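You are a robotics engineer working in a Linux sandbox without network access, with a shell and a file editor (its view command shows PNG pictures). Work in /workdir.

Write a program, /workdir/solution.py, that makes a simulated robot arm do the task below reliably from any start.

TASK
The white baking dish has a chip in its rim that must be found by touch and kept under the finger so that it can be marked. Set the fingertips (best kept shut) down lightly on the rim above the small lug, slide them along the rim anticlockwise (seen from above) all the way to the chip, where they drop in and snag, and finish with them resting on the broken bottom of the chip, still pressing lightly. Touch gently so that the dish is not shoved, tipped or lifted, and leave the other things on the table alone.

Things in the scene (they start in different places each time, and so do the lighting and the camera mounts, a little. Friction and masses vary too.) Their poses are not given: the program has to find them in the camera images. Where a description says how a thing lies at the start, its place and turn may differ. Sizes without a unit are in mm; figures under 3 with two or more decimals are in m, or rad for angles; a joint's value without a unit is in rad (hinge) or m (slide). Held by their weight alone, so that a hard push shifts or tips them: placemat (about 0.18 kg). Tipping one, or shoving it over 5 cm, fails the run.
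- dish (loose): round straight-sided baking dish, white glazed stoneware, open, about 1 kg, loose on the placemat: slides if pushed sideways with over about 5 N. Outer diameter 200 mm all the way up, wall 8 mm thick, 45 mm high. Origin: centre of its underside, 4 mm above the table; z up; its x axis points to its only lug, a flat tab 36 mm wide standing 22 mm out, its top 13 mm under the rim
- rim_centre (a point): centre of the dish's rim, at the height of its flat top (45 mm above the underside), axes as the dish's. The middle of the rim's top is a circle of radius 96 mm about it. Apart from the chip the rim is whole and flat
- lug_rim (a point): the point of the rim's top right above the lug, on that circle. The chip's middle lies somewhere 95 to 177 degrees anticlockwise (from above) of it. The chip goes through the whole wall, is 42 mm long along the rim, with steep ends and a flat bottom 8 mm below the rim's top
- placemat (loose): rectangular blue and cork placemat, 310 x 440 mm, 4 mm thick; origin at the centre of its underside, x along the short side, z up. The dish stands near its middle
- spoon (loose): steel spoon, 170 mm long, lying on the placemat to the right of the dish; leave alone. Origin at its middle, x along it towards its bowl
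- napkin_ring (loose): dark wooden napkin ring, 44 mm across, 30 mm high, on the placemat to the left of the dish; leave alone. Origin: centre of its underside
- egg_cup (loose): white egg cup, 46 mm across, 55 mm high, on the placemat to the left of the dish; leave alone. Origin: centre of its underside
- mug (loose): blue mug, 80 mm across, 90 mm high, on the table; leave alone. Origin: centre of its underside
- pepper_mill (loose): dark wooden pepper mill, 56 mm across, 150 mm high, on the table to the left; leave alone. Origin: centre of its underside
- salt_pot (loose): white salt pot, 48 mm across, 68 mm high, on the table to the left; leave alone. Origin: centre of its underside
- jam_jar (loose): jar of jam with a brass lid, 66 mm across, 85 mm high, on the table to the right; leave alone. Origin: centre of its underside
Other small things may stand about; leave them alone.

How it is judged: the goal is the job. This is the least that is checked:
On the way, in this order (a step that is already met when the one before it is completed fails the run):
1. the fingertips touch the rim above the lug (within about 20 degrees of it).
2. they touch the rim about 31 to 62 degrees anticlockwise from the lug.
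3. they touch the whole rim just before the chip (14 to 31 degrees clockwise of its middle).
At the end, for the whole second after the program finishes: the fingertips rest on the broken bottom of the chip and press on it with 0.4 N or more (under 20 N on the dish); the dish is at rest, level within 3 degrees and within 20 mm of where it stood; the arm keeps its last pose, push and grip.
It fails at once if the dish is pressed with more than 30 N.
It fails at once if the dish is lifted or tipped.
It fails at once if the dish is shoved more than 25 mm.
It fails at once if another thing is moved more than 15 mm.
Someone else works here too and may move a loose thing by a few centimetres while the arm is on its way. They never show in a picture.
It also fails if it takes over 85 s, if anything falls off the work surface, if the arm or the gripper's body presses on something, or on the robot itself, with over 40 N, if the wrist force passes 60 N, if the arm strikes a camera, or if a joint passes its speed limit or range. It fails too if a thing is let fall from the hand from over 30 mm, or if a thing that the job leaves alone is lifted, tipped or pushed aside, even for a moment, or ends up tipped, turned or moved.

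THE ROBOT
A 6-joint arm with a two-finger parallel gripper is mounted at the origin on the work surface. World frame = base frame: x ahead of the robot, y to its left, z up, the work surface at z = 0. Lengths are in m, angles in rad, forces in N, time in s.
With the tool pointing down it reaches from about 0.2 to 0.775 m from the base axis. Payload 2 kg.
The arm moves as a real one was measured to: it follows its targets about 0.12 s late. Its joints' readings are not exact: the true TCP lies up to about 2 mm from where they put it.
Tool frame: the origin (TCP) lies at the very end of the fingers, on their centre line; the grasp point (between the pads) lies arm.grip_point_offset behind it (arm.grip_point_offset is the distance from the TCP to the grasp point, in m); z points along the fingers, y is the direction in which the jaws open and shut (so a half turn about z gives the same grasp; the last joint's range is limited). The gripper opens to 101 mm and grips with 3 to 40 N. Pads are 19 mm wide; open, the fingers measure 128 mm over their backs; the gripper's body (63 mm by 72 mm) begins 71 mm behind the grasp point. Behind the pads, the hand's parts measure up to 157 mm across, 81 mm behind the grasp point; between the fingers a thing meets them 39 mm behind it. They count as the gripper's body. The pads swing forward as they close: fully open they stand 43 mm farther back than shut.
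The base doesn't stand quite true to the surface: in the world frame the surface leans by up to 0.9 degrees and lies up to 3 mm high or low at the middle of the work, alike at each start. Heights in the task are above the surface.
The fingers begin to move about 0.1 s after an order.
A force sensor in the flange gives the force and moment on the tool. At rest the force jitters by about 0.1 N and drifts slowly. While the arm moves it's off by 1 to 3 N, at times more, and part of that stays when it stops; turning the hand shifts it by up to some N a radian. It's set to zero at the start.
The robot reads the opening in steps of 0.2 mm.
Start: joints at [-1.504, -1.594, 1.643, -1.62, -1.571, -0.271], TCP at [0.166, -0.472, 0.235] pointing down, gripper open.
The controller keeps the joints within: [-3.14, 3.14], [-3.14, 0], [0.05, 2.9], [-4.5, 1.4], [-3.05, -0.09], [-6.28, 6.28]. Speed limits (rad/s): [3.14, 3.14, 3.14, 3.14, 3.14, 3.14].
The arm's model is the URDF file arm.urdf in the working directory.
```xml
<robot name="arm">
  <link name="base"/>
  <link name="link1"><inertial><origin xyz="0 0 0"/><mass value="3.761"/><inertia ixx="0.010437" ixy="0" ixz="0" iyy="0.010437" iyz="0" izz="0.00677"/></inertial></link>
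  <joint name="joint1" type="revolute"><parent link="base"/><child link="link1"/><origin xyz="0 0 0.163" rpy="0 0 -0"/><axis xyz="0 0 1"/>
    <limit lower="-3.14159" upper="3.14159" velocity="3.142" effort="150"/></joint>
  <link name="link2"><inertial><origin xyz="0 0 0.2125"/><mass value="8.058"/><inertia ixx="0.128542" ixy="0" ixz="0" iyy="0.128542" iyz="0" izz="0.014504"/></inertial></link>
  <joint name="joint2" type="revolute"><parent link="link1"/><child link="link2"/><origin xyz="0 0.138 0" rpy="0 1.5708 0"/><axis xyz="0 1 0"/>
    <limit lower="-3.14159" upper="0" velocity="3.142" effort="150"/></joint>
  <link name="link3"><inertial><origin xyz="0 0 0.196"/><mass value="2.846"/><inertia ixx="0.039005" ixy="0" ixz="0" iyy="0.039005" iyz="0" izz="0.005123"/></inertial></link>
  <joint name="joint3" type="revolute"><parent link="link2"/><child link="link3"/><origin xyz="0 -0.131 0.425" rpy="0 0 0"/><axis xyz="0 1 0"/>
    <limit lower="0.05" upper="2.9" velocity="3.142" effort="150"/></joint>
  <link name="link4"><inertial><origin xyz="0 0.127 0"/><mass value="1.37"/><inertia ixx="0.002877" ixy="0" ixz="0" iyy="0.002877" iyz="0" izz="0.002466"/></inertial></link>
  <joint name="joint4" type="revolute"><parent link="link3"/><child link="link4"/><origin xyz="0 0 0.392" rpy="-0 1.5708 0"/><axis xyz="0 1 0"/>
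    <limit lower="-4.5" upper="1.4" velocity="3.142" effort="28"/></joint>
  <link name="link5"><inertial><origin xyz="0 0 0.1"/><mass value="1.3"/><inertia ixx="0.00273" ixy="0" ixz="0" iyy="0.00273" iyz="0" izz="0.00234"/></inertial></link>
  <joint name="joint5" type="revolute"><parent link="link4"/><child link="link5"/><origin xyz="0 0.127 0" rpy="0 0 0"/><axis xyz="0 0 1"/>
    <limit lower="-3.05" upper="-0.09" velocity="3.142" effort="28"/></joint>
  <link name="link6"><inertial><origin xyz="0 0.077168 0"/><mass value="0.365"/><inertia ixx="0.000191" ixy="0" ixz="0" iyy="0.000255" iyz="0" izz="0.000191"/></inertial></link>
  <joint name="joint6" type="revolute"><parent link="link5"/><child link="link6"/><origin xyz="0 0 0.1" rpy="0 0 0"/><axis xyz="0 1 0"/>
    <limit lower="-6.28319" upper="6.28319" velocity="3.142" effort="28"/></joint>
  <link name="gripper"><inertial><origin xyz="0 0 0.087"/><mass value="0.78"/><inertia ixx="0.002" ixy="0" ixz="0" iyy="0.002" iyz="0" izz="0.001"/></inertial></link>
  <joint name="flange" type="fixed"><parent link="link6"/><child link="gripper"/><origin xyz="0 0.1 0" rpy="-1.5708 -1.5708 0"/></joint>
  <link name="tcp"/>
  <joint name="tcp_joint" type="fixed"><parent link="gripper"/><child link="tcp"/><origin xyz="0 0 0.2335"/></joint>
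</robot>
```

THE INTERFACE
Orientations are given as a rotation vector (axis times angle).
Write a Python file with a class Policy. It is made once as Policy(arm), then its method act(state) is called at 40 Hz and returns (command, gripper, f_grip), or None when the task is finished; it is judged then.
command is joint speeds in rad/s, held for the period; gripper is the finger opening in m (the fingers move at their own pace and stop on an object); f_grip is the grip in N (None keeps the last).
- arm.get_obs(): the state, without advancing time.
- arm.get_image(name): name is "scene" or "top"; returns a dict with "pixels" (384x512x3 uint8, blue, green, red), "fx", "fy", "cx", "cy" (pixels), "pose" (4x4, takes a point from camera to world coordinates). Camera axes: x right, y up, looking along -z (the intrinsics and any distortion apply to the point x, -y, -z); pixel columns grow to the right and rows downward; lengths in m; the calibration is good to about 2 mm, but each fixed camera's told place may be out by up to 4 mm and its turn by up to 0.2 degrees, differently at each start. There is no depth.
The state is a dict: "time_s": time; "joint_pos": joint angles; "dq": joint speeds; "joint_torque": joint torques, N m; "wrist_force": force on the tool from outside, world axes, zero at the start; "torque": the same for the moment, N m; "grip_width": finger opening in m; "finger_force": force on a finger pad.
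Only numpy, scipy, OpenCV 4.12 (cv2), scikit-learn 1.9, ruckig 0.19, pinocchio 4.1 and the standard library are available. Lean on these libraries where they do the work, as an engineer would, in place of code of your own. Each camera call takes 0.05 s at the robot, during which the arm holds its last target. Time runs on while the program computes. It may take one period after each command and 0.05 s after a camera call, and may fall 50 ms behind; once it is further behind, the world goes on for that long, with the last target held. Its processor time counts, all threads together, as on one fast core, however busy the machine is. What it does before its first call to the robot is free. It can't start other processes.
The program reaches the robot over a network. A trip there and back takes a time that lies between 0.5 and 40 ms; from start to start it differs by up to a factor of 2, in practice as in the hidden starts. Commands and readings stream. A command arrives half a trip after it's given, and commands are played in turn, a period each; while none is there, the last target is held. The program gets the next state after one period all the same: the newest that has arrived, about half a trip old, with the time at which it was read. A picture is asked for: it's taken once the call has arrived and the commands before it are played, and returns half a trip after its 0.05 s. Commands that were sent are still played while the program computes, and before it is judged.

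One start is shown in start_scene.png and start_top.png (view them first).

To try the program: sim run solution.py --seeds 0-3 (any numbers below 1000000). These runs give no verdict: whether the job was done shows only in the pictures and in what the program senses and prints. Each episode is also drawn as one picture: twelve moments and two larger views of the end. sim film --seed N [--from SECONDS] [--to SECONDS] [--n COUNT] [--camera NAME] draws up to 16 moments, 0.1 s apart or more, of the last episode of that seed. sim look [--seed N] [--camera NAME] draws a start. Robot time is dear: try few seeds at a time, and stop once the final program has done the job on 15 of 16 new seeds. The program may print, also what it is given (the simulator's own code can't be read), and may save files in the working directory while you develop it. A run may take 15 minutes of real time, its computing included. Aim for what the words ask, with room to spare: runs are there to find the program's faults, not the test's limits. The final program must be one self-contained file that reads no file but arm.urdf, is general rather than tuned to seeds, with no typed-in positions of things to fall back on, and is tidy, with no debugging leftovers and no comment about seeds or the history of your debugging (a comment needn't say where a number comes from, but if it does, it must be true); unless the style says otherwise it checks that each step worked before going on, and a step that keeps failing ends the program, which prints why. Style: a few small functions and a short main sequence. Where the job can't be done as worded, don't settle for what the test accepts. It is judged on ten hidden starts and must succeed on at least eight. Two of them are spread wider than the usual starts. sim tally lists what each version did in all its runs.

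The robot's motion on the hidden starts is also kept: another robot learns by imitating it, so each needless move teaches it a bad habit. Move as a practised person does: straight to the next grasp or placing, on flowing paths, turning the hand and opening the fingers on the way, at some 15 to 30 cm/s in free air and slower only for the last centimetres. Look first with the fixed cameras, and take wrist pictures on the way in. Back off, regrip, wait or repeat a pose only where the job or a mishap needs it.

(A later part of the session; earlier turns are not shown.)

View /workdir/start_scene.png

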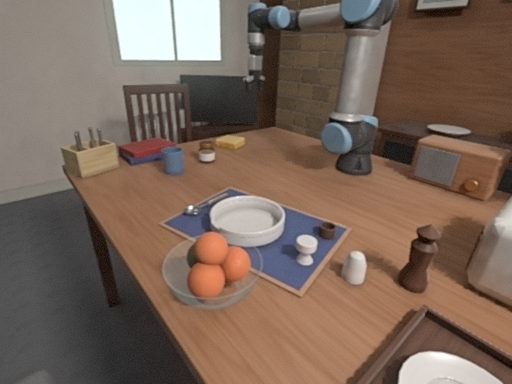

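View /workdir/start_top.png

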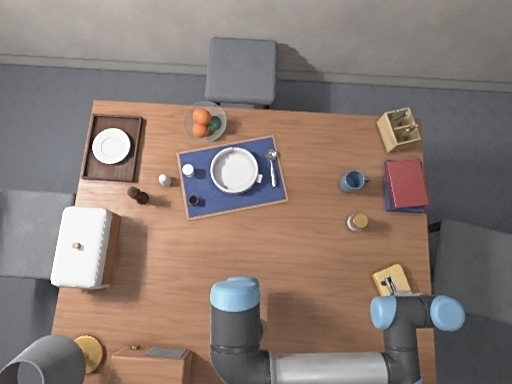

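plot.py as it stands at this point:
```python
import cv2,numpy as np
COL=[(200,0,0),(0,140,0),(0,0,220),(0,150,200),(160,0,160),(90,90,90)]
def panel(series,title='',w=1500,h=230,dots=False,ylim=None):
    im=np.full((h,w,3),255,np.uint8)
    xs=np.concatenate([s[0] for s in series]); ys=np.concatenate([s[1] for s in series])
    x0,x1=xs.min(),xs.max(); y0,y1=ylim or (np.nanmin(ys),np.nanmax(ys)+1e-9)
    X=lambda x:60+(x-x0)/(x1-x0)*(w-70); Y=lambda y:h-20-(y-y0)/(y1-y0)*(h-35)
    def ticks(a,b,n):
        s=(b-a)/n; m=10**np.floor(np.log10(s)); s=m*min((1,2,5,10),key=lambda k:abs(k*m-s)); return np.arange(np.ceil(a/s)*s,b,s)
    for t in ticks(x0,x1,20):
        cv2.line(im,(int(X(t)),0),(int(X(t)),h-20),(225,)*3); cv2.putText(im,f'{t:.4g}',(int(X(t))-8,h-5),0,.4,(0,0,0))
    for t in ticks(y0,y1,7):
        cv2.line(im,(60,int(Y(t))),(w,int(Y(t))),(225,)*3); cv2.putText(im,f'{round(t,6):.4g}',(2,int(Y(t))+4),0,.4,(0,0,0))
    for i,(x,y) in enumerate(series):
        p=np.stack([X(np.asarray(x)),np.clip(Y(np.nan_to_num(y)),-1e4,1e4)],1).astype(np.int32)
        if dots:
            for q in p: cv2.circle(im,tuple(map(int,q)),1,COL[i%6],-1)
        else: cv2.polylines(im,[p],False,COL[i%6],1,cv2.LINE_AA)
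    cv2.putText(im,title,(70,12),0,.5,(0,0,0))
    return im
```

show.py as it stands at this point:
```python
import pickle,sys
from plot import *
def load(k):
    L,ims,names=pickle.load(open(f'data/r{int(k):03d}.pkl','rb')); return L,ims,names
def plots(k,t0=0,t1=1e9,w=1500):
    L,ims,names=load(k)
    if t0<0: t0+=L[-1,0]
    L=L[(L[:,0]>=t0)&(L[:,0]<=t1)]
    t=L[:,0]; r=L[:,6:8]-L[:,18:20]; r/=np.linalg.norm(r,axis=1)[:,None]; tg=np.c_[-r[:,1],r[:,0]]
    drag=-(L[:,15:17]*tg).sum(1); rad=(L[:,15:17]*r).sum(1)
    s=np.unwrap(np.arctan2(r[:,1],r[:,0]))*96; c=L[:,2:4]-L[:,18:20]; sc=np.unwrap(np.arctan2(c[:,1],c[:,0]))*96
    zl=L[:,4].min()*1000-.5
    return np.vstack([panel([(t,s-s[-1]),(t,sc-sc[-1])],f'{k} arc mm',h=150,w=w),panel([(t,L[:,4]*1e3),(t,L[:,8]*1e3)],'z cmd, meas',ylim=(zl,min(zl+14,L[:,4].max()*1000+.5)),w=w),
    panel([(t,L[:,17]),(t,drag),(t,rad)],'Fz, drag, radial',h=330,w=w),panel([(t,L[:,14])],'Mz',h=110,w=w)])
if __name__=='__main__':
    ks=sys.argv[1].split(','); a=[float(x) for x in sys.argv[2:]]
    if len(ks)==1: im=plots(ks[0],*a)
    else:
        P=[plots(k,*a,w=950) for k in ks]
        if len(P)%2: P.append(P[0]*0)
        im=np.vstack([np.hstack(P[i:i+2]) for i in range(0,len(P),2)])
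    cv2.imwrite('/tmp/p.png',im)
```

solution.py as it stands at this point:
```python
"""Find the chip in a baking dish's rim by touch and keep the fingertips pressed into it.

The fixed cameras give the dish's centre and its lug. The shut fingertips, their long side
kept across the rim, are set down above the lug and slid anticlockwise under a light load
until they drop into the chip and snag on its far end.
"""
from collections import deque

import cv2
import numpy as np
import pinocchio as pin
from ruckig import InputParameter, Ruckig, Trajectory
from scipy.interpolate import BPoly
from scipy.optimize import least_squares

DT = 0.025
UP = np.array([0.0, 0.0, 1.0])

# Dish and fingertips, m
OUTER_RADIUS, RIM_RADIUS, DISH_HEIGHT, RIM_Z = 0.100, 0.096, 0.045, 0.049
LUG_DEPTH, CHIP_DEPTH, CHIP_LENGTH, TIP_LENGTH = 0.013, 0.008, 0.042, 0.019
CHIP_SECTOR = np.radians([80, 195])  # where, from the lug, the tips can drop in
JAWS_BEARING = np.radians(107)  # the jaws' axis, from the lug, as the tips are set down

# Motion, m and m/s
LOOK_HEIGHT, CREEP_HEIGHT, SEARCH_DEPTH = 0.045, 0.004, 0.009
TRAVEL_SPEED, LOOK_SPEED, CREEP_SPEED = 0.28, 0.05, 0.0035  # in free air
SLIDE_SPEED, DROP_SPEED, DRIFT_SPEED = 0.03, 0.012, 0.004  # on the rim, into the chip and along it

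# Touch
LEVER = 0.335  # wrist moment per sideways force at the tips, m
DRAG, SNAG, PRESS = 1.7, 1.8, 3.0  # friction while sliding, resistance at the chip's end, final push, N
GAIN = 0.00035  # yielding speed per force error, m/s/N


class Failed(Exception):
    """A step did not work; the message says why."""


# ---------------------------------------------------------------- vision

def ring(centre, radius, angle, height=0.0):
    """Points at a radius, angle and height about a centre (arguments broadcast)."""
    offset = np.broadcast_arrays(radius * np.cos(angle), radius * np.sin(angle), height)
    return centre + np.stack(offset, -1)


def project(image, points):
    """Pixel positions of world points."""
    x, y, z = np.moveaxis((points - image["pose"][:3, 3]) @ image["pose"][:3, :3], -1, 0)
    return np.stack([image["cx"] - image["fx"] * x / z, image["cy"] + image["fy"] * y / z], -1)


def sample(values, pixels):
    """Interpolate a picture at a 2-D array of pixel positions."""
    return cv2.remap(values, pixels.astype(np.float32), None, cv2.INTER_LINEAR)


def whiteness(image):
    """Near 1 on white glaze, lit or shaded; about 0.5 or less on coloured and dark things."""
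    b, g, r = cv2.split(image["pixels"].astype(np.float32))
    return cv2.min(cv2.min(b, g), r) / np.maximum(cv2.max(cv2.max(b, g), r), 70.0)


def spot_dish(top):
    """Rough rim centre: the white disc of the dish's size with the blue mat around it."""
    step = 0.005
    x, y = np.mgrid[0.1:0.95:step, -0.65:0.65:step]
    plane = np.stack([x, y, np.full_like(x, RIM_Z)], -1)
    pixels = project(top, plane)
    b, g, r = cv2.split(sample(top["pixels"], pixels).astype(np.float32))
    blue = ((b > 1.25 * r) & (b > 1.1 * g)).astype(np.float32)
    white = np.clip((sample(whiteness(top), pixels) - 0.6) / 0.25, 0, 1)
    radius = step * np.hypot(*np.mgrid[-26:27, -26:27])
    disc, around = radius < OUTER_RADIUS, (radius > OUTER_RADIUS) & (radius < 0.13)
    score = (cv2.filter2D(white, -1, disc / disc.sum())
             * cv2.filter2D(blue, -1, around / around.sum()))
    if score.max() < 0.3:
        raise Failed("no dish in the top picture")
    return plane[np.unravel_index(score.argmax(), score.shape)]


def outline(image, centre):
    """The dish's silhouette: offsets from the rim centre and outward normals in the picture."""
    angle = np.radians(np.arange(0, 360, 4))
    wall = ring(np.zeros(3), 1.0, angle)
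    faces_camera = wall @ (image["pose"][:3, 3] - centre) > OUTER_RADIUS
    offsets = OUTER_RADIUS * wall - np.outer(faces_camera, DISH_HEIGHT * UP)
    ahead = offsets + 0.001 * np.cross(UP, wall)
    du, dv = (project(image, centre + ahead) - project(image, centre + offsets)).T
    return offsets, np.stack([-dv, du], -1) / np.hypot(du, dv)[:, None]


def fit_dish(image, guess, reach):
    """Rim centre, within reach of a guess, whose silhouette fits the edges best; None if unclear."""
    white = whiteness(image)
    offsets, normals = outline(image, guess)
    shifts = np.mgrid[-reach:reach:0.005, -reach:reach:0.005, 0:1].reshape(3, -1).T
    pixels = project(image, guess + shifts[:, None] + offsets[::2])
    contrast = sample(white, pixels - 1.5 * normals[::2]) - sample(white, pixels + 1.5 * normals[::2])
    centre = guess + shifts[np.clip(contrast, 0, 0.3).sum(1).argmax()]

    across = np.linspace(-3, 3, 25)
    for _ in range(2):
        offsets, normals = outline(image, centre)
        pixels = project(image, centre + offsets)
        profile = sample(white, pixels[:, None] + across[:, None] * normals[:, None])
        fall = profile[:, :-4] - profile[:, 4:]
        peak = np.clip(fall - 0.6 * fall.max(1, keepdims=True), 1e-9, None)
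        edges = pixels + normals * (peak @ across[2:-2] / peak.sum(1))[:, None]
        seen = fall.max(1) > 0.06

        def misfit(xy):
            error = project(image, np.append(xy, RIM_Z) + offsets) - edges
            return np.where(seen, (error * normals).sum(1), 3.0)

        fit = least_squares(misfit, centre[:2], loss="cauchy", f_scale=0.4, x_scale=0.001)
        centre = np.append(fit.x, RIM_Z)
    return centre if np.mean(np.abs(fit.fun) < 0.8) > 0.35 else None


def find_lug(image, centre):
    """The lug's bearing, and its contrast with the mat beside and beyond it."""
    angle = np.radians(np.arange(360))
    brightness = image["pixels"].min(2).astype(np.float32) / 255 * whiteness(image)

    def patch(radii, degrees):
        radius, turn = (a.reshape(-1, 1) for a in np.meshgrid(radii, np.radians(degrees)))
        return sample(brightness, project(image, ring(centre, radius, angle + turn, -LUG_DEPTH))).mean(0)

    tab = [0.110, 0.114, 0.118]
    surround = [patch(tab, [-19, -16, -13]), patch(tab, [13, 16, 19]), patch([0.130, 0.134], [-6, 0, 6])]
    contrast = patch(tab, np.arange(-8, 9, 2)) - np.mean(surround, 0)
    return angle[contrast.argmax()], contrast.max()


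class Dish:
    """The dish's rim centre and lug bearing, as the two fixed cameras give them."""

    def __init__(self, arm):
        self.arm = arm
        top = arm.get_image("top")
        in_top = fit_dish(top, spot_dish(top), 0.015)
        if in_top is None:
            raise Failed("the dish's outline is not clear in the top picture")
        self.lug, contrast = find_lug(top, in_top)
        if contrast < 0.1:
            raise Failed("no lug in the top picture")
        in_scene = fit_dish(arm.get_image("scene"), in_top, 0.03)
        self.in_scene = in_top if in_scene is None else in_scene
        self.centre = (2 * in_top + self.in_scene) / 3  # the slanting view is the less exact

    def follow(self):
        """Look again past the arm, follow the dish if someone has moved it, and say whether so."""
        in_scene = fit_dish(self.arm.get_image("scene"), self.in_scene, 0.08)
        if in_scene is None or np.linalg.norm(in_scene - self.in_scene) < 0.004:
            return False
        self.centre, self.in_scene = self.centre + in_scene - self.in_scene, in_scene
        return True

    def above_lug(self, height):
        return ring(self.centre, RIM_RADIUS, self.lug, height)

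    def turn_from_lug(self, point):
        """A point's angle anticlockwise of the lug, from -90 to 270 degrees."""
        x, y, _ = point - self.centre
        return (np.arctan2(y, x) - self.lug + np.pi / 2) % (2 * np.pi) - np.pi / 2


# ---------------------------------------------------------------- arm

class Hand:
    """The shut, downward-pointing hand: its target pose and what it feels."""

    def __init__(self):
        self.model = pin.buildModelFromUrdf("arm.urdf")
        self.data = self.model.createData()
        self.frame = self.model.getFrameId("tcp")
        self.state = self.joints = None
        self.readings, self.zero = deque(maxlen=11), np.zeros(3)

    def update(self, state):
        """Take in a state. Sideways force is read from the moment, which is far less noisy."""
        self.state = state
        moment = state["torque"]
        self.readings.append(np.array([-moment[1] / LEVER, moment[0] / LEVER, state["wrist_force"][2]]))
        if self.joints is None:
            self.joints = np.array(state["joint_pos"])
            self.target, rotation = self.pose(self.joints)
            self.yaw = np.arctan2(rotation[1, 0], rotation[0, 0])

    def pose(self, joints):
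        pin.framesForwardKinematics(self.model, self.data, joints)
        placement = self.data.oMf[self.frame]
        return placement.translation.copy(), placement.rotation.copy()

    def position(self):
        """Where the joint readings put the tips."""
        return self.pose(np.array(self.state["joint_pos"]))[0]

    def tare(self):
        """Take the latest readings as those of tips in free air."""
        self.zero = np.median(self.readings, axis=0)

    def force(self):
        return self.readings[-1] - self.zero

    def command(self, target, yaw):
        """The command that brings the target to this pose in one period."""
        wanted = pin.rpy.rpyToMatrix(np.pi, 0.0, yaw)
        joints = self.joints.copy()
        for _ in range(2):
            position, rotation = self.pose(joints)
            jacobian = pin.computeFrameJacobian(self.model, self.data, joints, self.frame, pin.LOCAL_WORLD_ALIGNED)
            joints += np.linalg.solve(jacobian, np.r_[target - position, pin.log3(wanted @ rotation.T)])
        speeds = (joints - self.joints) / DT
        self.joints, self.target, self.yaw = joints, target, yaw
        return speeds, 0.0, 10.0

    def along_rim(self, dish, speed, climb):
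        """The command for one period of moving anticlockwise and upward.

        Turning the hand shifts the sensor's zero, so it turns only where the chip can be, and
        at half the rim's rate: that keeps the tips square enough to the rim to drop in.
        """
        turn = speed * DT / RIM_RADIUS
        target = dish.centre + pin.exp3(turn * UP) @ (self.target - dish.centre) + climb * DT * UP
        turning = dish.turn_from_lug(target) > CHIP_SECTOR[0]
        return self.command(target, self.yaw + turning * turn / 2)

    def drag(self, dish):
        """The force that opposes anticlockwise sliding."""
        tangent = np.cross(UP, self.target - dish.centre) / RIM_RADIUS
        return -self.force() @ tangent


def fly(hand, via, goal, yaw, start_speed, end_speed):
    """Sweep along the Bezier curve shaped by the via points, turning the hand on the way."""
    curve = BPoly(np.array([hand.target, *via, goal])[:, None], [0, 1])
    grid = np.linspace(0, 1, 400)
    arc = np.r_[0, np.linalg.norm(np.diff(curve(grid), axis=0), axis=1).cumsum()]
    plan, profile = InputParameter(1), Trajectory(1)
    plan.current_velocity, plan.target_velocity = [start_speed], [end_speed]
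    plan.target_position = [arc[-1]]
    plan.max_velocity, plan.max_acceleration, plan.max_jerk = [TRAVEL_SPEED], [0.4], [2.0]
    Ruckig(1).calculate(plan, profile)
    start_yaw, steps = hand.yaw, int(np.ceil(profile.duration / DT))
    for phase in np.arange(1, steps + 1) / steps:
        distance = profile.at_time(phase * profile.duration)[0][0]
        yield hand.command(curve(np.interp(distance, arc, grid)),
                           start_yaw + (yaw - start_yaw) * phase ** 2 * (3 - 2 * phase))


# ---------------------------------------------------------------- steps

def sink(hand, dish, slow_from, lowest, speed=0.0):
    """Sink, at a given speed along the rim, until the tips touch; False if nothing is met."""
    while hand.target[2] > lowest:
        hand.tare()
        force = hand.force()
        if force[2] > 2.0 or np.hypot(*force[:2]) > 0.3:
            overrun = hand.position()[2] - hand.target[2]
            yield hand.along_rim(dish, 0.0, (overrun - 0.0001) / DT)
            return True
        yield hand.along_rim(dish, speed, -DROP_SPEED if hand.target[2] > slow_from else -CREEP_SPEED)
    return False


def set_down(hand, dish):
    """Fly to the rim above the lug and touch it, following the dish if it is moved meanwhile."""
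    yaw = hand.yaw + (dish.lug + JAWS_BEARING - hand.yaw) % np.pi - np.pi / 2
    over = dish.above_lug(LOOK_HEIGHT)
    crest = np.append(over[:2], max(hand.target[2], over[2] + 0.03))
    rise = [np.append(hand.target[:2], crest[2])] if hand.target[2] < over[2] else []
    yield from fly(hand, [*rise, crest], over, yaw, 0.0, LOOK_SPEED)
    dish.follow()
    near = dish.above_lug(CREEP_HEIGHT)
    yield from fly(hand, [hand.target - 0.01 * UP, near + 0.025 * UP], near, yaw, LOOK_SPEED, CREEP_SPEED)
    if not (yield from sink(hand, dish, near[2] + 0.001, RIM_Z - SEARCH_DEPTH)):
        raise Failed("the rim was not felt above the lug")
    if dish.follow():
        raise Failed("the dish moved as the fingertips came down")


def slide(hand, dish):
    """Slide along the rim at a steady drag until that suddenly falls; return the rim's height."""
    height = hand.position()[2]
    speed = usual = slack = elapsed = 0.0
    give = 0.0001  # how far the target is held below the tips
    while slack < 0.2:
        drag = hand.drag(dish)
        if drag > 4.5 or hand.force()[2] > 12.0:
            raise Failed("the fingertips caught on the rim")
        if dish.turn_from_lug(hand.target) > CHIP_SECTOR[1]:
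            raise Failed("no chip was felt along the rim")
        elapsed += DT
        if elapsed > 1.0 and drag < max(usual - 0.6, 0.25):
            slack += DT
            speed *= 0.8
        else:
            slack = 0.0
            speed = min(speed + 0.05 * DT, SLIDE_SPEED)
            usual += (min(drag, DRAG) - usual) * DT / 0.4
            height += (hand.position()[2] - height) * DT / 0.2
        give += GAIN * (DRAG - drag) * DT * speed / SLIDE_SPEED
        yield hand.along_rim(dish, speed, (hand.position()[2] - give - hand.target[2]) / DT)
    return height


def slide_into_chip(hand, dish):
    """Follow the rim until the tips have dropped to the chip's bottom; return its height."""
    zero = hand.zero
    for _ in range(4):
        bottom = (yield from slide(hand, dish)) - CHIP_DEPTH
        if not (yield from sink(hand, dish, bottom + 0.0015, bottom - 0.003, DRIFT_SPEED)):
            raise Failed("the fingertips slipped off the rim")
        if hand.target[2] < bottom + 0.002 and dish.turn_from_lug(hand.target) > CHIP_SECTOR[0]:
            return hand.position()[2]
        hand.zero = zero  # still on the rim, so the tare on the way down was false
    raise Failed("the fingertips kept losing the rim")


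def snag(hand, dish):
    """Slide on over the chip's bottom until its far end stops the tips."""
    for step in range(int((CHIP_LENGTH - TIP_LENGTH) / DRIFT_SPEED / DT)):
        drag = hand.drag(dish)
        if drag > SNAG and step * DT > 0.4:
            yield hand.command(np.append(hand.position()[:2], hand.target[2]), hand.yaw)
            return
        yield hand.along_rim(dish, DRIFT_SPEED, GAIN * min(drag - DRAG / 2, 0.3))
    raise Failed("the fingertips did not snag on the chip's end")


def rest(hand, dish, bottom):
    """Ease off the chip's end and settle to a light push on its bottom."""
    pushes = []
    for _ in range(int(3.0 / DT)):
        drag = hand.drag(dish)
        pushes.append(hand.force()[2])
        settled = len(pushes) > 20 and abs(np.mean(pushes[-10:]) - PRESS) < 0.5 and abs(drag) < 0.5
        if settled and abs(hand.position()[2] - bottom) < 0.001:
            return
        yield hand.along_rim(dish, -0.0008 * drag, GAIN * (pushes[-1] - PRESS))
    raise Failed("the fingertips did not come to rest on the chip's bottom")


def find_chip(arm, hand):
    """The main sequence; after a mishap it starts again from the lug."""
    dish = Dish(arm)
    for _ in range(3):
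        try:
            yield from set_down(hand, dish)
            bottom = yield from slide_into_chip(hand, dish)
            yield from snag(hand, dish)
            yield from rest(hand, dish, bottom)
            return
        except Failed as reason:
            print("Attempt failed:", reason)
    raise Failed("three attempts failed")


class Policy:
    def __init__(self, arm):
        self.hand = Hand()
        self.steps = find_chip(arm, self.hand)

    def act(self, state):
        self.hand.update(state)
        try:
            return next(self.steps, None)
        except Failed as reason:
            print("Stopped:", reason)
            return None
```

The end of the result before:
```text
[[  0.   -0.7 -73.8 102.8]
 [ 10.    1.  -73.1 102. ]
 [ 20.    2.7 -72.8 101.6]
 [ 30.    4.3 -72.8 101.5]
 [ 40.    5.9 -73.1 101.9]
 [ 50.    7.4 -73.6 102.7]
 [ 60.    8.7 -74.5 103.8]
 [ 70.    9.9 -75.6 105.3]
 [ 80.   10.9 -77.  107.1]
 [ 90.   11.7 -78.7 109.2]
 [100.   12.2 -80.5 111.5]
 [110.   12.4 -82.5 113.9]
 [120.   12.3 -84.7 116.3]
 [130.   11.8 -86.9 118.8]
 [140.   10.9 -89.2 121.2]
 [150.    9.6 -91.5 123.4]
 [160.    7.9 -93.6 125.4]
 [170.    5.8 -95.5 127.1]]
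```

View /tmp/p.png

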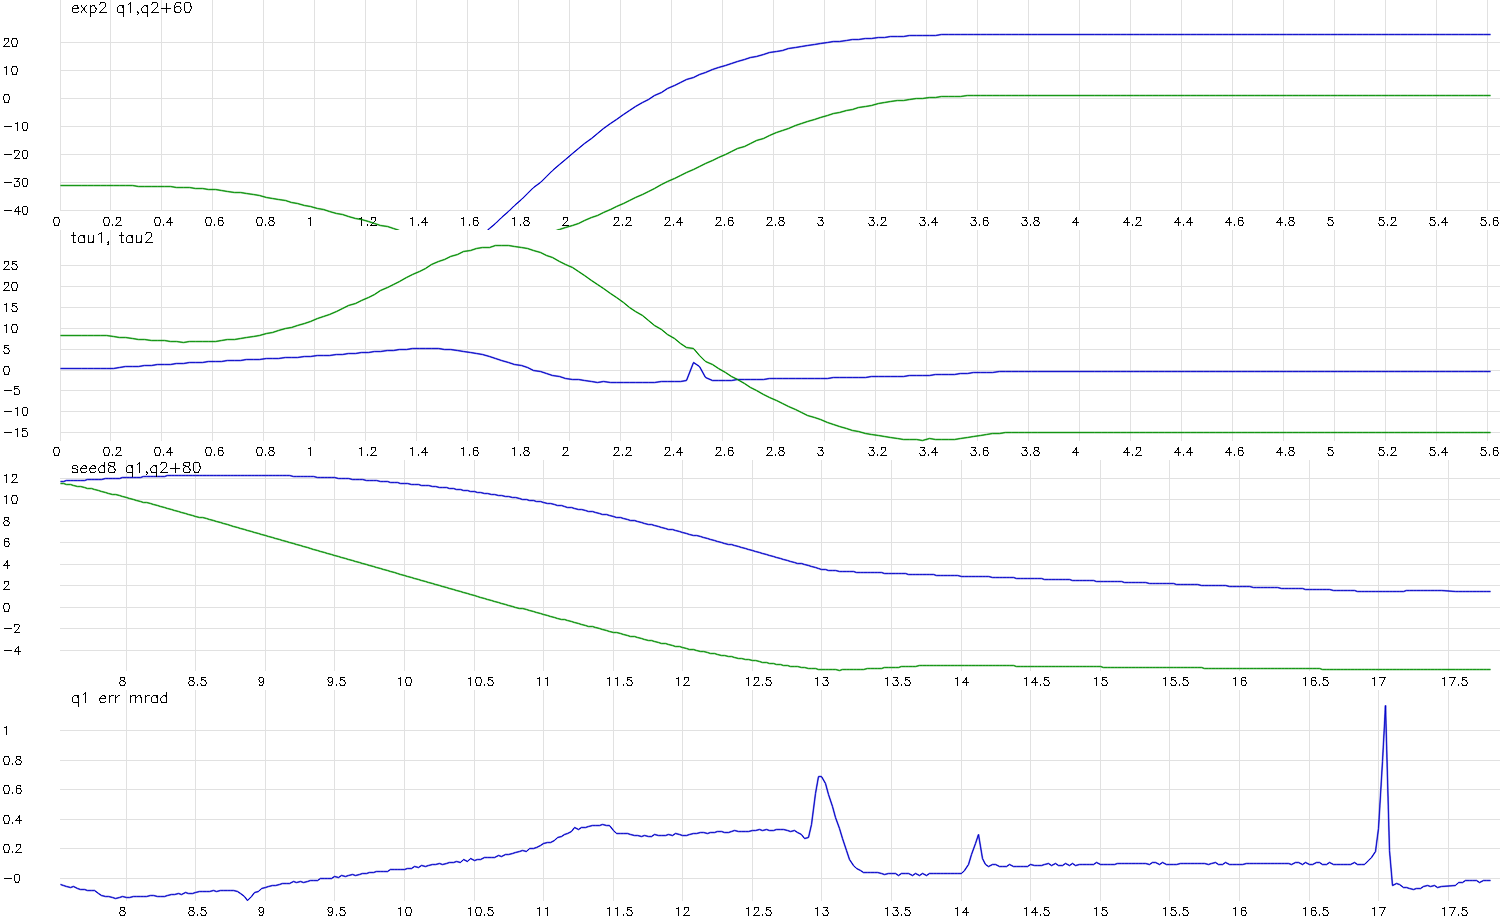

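```bash
cd /workdir; python3 - <<'E'
import numpy as np,pickle
from plot import *
E_=pickle.load(open('data/e01.pkl','rb'))[0]; m=(E_[:,0]>2.38)&(E_[:,0]<2.6); print(np.c_[np.degrees(E_[m,15:17]),E_[m,21]].round(1))
DT=.025
def sim(ca,cc,sl,G,C,tau,nd=3):
    T=x=-.07; q=[T]*nd; give=.1; v=s=0; out=[]; H=0
    for i in range(200):
        S=sl*s; x+=(q.pop(0)-x)*DT/.085; d=max(0,(S-x)/(ca+cc)); z=x+ca*d
        v=min(v+50*DT,30); s+=v*DT
        H+=(z+C*d-H)*DT/tau
        give+=G*(1.7-d)*DT*v/30; T=H-give; q.append(T); out.append(d)
    return np.arange(200)*DT,np.array(out)
P=[]
for G,C,tau in ((.35,0,.025),(.35,.04,.025),(.35,.04,.2),(.3,.05,.1),(.25,.04,.1)):
    P.append(np.hstack([panel([sim(ca,cc,sl,G,C,tau) for ca,cc in ((0.01,.026),(.04,.03),(.1,.035),(.25,.045))],f'{G} {C} {tau} slope {sl}',w=800,ylim=(0,4)) for sl in (-.02,.02)]))
cv2.imwrite('/tmp/p.png',np.vstack(P))
E
```

View /tmp/p.png

```text
[[  3.5 -89.9  -2.8]
 [  4.6 -88.8  -2.7]
 [  5.7 -87.7  -2.6]
 [  6.7 -86.5  -2.6]
 [  7.7 -85.4   1.7]
 [  8.6 -84.3   1. ]
 [  9.5 -83.2  -1.7]
 [ 10.4 -82.2  -2.5]
 [ 11.2 -81.1  -2.5]]
```

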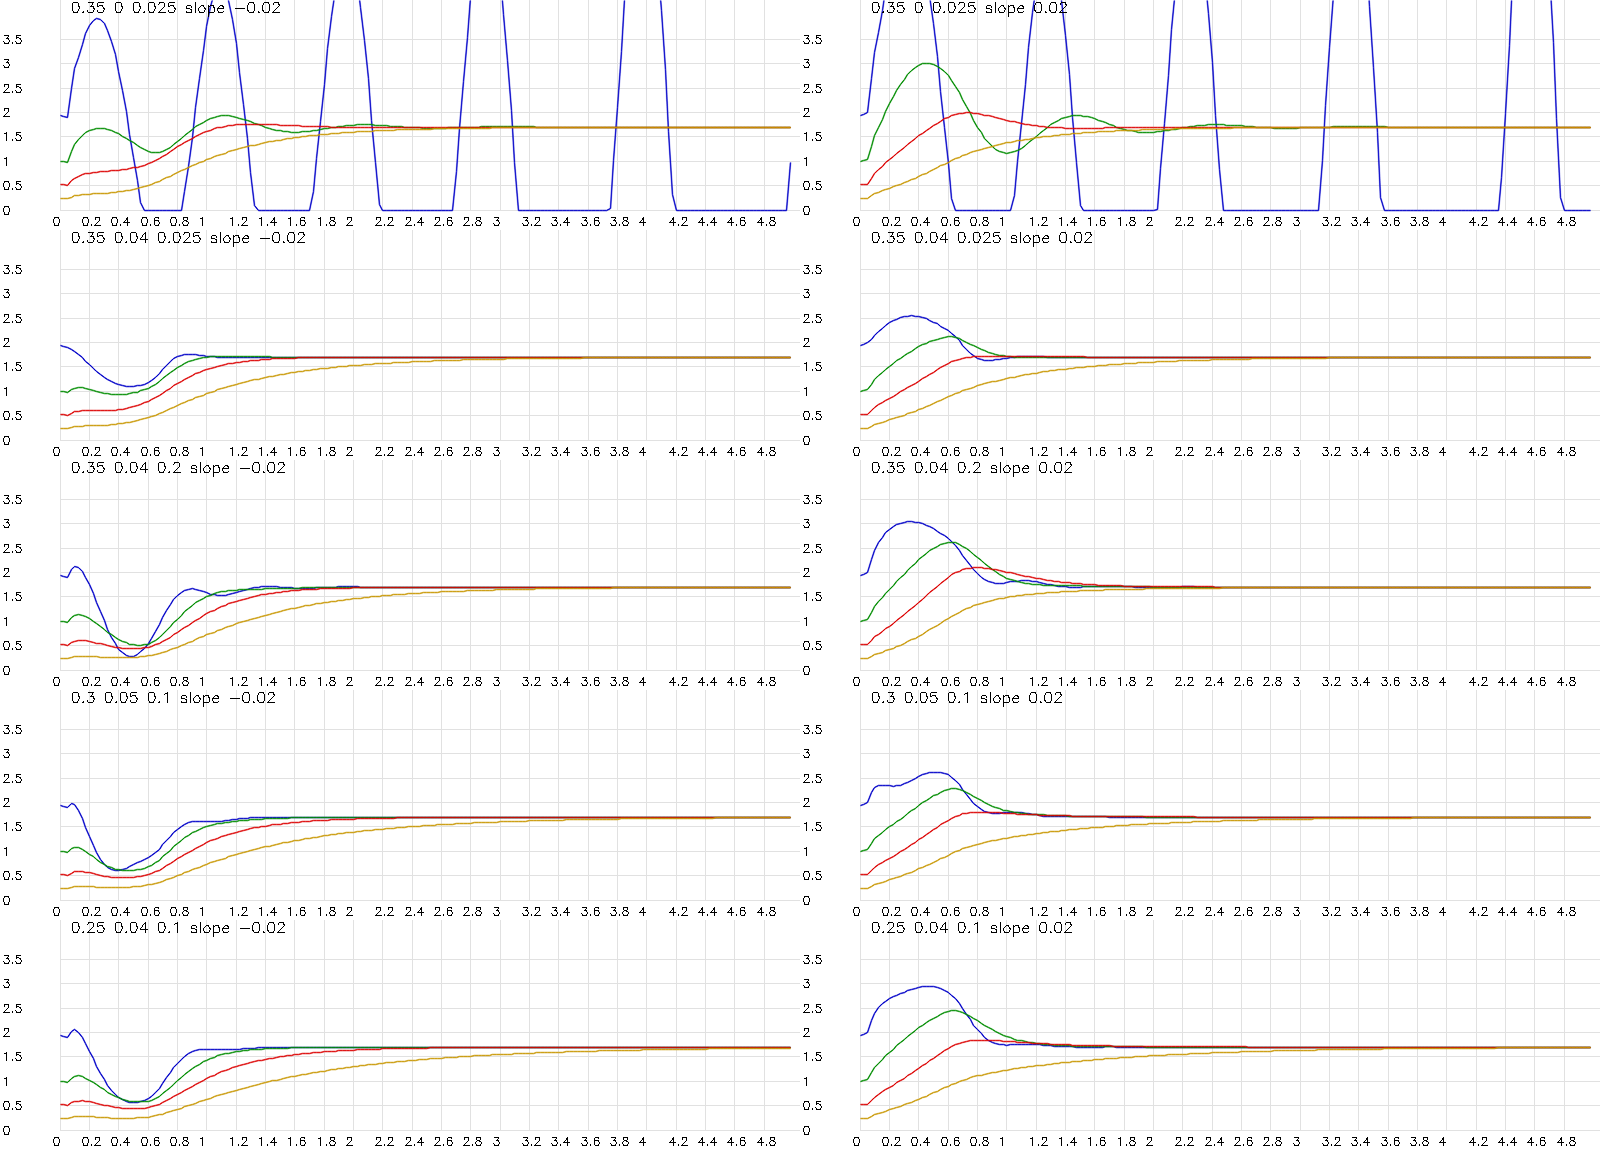

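```bash
cd /workdir; python3 - <<'E'
s=open('solution.py').read()
def rep(a,b):
    global s
    assert a in s,a
    s=s.replace(a,b)
rep('''# Touch
LEVER = 0.335  # wrist moment per sideways force at the tips, m
''','''# Arm
WRIST_OFFSET, LEVER = 0.134, 0.3335  # the wrist's distance from the base's plane and from the tips, m
BASE_LIMIT = np.radians(4.5)  # turned farther left, the shoulder can graze the radio beside the base

# Touch
''')
rep('''GAIN = 0.00035  # yielding speed per force error, m/s/N
''','''GAIN = 0.00035  # yielding speed per force error, m/s/N
SQUASH = 0.00004  # how far the tips give per load, m/N
''')
rep('''"""The shut, downward-pointing hand: its target pose and what it feels."""''','''"""The shut, downward-pointing hand: its target (place, yaw, lean) and what it feels."""''')
rep('''        self.state = self.joints = None
''','''        self.state = self.joints = self.target = self.yaw = None
        self.lean = np.zeros(3)
''')
rep('''def command(self, target, yaw):''','''def command(self, target, yaw, lean):''')
rep('''wanted = pin.rpy.rpyToMatrix(np.pi, 0.0, yaw)''','''wanted = pin.exp3(np.cross(UP, lean) / LEVER) @ pin.rpy.rpyToMatrix(np.pi, 0.0, yaw)''')
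rep('''self.joints, self.target, self.yaw = joints, target, yaw''','''self.joints, self.target, self.yaw, self.lean = joints, target, yaw, lean''')
rep('''self.yaw + turning * turn / 2)''','''self.yaw + turning * turn / 2, lean_at(dish, target))''')
rep('''class Hand:''','''def lean_at(dish, tips):
    """Level offset of the wrist from the tips that keeps the base within BASE_LIMIT on the slide.

    The hand leans towards the dish's centre, so that the tips stay level along the rim.
    """
    left = np.array([-np.sin(BASE_LIMIT), np.cos(BASE_LIMIT), 0.0])
    room = WRIST_OFFSET - dish.centre @ left
    sweep = ring(np.zeros(3), RIM_RADIUS, dish.lug + np.linspace(0, CHIP_SECTOR[1], 40))
    share = np.clip(1 - room / (sweep @ left).max(), 0, 1)
    return (share * (dish.centre - tips) + min(room, 0) * left) * [1, 1, 0]


class Hand:''')
a=s.index('def fly('); b=s.index('# ---------------------------------------------------------------- steps')
s=s[:a]+'''def fly(hand, path, yaw, lean, start_speed, end_speed):
    """Sweep along the Bezier curve of the path's points, turning the hand on the way."""
    curve = BPoly(np.array([hand.target, *path])[:, None], [0, 1])
    grid = np.linspace(0, 1, 400)
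    arc = np.r_[0, np.linalg.norm(np.diff(curve(grid), axis=0), axis=1).cumsum()]
    plan, profile = InputParameter(1), Trajectory(1)
    plan.current_velocity, plan.target_velocity = [start_speed], [end_speed]
    plan.target_position = [arc[-1]]
    plan.max_velocity, plan.max_acceleration, plan.max_jerk = [TRAVEL_SPEED], [0.4], [2.0]
    Ruckig(1).calculate(plan, profile)
    start_yaw, start_lean, steps = hand.yaw, hand.lean, int(np.ceil(profile.duration / DT))
    for phase in np.arange(1, steps + 1) / steps:
        distance = profile.at_time(phase * profile.duration)[0][0]
        turned = np.sin(min(phase / 0.85, 1) * np.pi / 2) ** 2
        yield hand.command(curve(np.interp(distance, arc, grid)),
                           start_yaw + turned * (yaw - start_yaw), start_lean + turned * (lean - start_lean))


'''+s[b:]
rep("fly(hand, [*rise, crest], over, yaw, 0.0, LOOK_SPEED)","fly(hand, [*rise, crest, over], yaw, lean_at(dish, over), 0.0, LOOK_SPEED)")
rep('''    yield from fly(hand, [hand.target - 0.01 * UP, near + 0.025 * UP], near, yaw, LOOK_SPEED, CREEP_SPEED)''','''    descent = [hand.target - 0.01 * UP, near + 0.025 * UP, near]
    yield from fly(hand, descent, yaw, lean_at(dish, near), LOOK_SPEED, CREEP_SPEED)''')
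a=s.index('def sink('); b=s.index('def set_down(')
s=s[:a]+'''def sink(hand, dish, slow_from, lowest):
    """Sink until the tips touch, slanting along the rim until it is time to creep; False if they don't."""
    while hand.target[2] > lowest:
        hand.tare()
        force = hand.force()
        if force[2] > 2.0 or np.hypot(*force[:2]) > 0.3:
            overrun = hand.position()[2] + SQUASH * force[2] - hand.target[2]
            yield hand.along_rim(dish, 0.0, (overrun - FIRST_GIVE) / DT)
            return True
        if hand.target[2] > slow_from:
            yield hand.along_rim(dish, 0.8 * DROP_SPEED, -DROP_SPEED)
        else:
            yield hand.along_rim(dish, 0.0, -CREEP_SPEED)
    return False


'''+s[b:]
rep("bottom - 0.003, DRIFT_SPEED)","bottom - 0.003)")
rep('''SQUASH = 0.00004''','''FIRST_GIVE = 0.00012  # how far the target is first held below a touched surface, m
SQUASH = 0.00004''')
rep('''    give = 0.0001  # how far the target is held below the tips
''','''    give = FIRST_GIVE
''')
rep('''        elapsed += DT
''','''        elapsed += DT
        surface = hand.position()[2] + SQUASH * max(drag, 0)
''')
rep("height += (hand.position()[2] - height)","height += (surface - height)")
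rep("(hand.position()[2] - give - hand.target[2]) / DT","(surface - give - hand.target[2]) / DT")
rep("            yield hand.command(np.append(hand.position()[:2], hand.target[2]), hand.yaw)\n","            yield hand.along_rim(dish, -0.0005 / DT, 0.0)  # take back what the lagging arm has yet to go\n")
rep("0.28, 0.05, 0.0035","0.28, 0.05, 0.003")
rep("0.03, 0.012, 0.004 ","0.03, 0.012, 0.005 ")
rep("0.045, 0.004, 0.009","0.045, 0.003, 0.009")
open('solution.py','w').write(s)
E
cat > tk.py <<'E'
from solution import *
import solution as S
rng=np.random.default_rng(0); out=[]
for k in range(150):
    d=Dish.__new__(Dish); d.centre=np.array([rng.uniform(.41,.71),rng.uniform(-.22,.23),RIM_Z]); d.lug=rng.uniform(0,2*np.pi); d.follow=lambda:False
    h=Hand(); st=dict(joint_pos=[-1.504,-1.594,1.643,-1.62,-1.571,-.271],torque=np.zeros(3),wrist_force=np.zeros(3)); h.update(st); Q=[];V=[]
    try:
        for c in set_down(h,d): Q.append(h.joints); V.append(c[0])
    except Failed: pass
    while d.turn_from_lug(h.target)<3.3: h.along_rim(d,.3,0); Q.append(h.joints)
    Q=np.degrees(Q); out.append(np.r_[d.centre[:2]*1e3,Q[:,0].max(),Q[:,2].max(),Q[:,2].min(),np.abs(V).max(),np.degrees(np.linalg.norm(h.lean)/LEVER)])
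out=np.array(out); np.set_printoptions(precision=1,suppress=True); print(out.max(0),out.min(0)); print(out[np.argsort(-out[:,2])[:8]]); print((out[:,-1]>0).mean())
E
python3 tk.py; sed -i 's/st\[.joint_pos.\]\])/st["joint_pos"],st["joint_torque"]])/' dev.py; sim run dev.py --seeds 6-7;sim run dev.py --seeds 0-1;  python3 show.py 8,9,10,11 4
```

View /tmp/p.png

```text
[708.5 226.4   5.  139.5  94.1   1.6  24. ] [ 413.  -217.8  -37.1   94.1   51.5    0.6    0. ]
[[454.6 217.7   5.  120.1  94.1   0.8  21.9]
 [528.3 226.4   5.  113.6  94.1   0.7  21. ]
 [464.9 213.4   5.  118.5  94.1   0.9  23.2]
 [468.6 217.3   5.  118.   94.1   1.2  24. ]
 [468.2 205.3   4.9 117.9  94.1   0.9  11.4]
 [556.7 219.4   4.9 110.7  94.1   0.8  23.3]
 [469.9 204.    4.8 117.1  94.1   0.7  13.5]
 [669.1 221.5   4.8 107.1  78.2   0.6  18.2]]
0.3333333333333333
seed 6: ran (19.26 s)
  peaks (forces smoothed over 0.04 s; joint_speed as a share of its limit): {'wrist_N': 4.89, 'joint_speed': 0.23}
  printed:
    t 0.0 dish ([468.2, 56.0], 270)
    data/r008.pkl [(0.0, 'set_down/fly'), (3.76, 'set_down/sink'), (5.16, 'slide_into_chip/slide'), (13.97, 'slide_into_chip/sink'), (15.0, 'snag'), (17.07, 'rest'), (17.6, '')]
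seed 7: ran (20.45 s)
  peaks (forces smoothed over 0.04 s; joint_speed as a share of its limit): {'wrist_N': 3.94, 'joint_speed': 0.24}
  printed:
    t 0.0 dish ([468.1, 142.0], 351)
    data/r009.pkl [(0.0, 'set_down/fly'), (4.44, 'set_down/sink'), (6.27, 'slide_into_chip/slide'), (15.52, 'slide_into_chip/sink'), (16.42, 'snag'), (18.27, 'rest'), (18.77, '')]
seed 6 drawn, picture: /workdir/pics/film_25_6.png
seed 7 drawn, picture: /workdir/pics/film_25_7.png
2 run
seed 0: ran (19.44 s)
  peaks (forces smoothed over 0.04 s; joint_speed as a share of its limit): {'wrist_N': 4.55, 'joint_speed': 0.44}
  printed:
    t 0.0 dish ([581.9, 77.0], 203)
    data/r010.pkl [(0.0, 'set_down/fly'), (4.04, 'set_down/sink'), (5.64, 'slide_into_chip/slide'), (13.83, 'slide_into_chip/sink'), (14.96, 'snag'), (17.08, 'rest'), (17.78, '')]
seed 1: ran (44.03 s)
  peaks (forces smoothed over 0.04 s; joint_speed as a share of its limit): {'wrist_N': 4.26, 'joint_speed': 0.43}
  printed:
    t 0.0 dish ([581.5, 169.3], 216)
    Attempt failed: the fingertips caught on the rim
    Attempt failed: the fingertips caught on the rim
    data/r011.pkl [(0.0, 'set_down/fly'), (4.28, 'set_down/sink'), (5.8, 'slide_into_chip/slide'), (14.29, 'set_down/fly'), (16.66, 'set_down/sink'), (18.11, 'slide_into_chip/slide'), (26.73, 'set_down/fly'), (29.1, 'set_down/sink'), (30.5, 'slide_into_chip/slide'), (38.77, 'slide_into_chip/sink'), (39.89, 'snag'), (41.69, 'rest'), (42.37, '')]
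seed 0 drawn, picture: /workdir/pics/film_27_0.png
seed 1 drawn, picture: /workdir/pics/film_27_1.png
2 run
```

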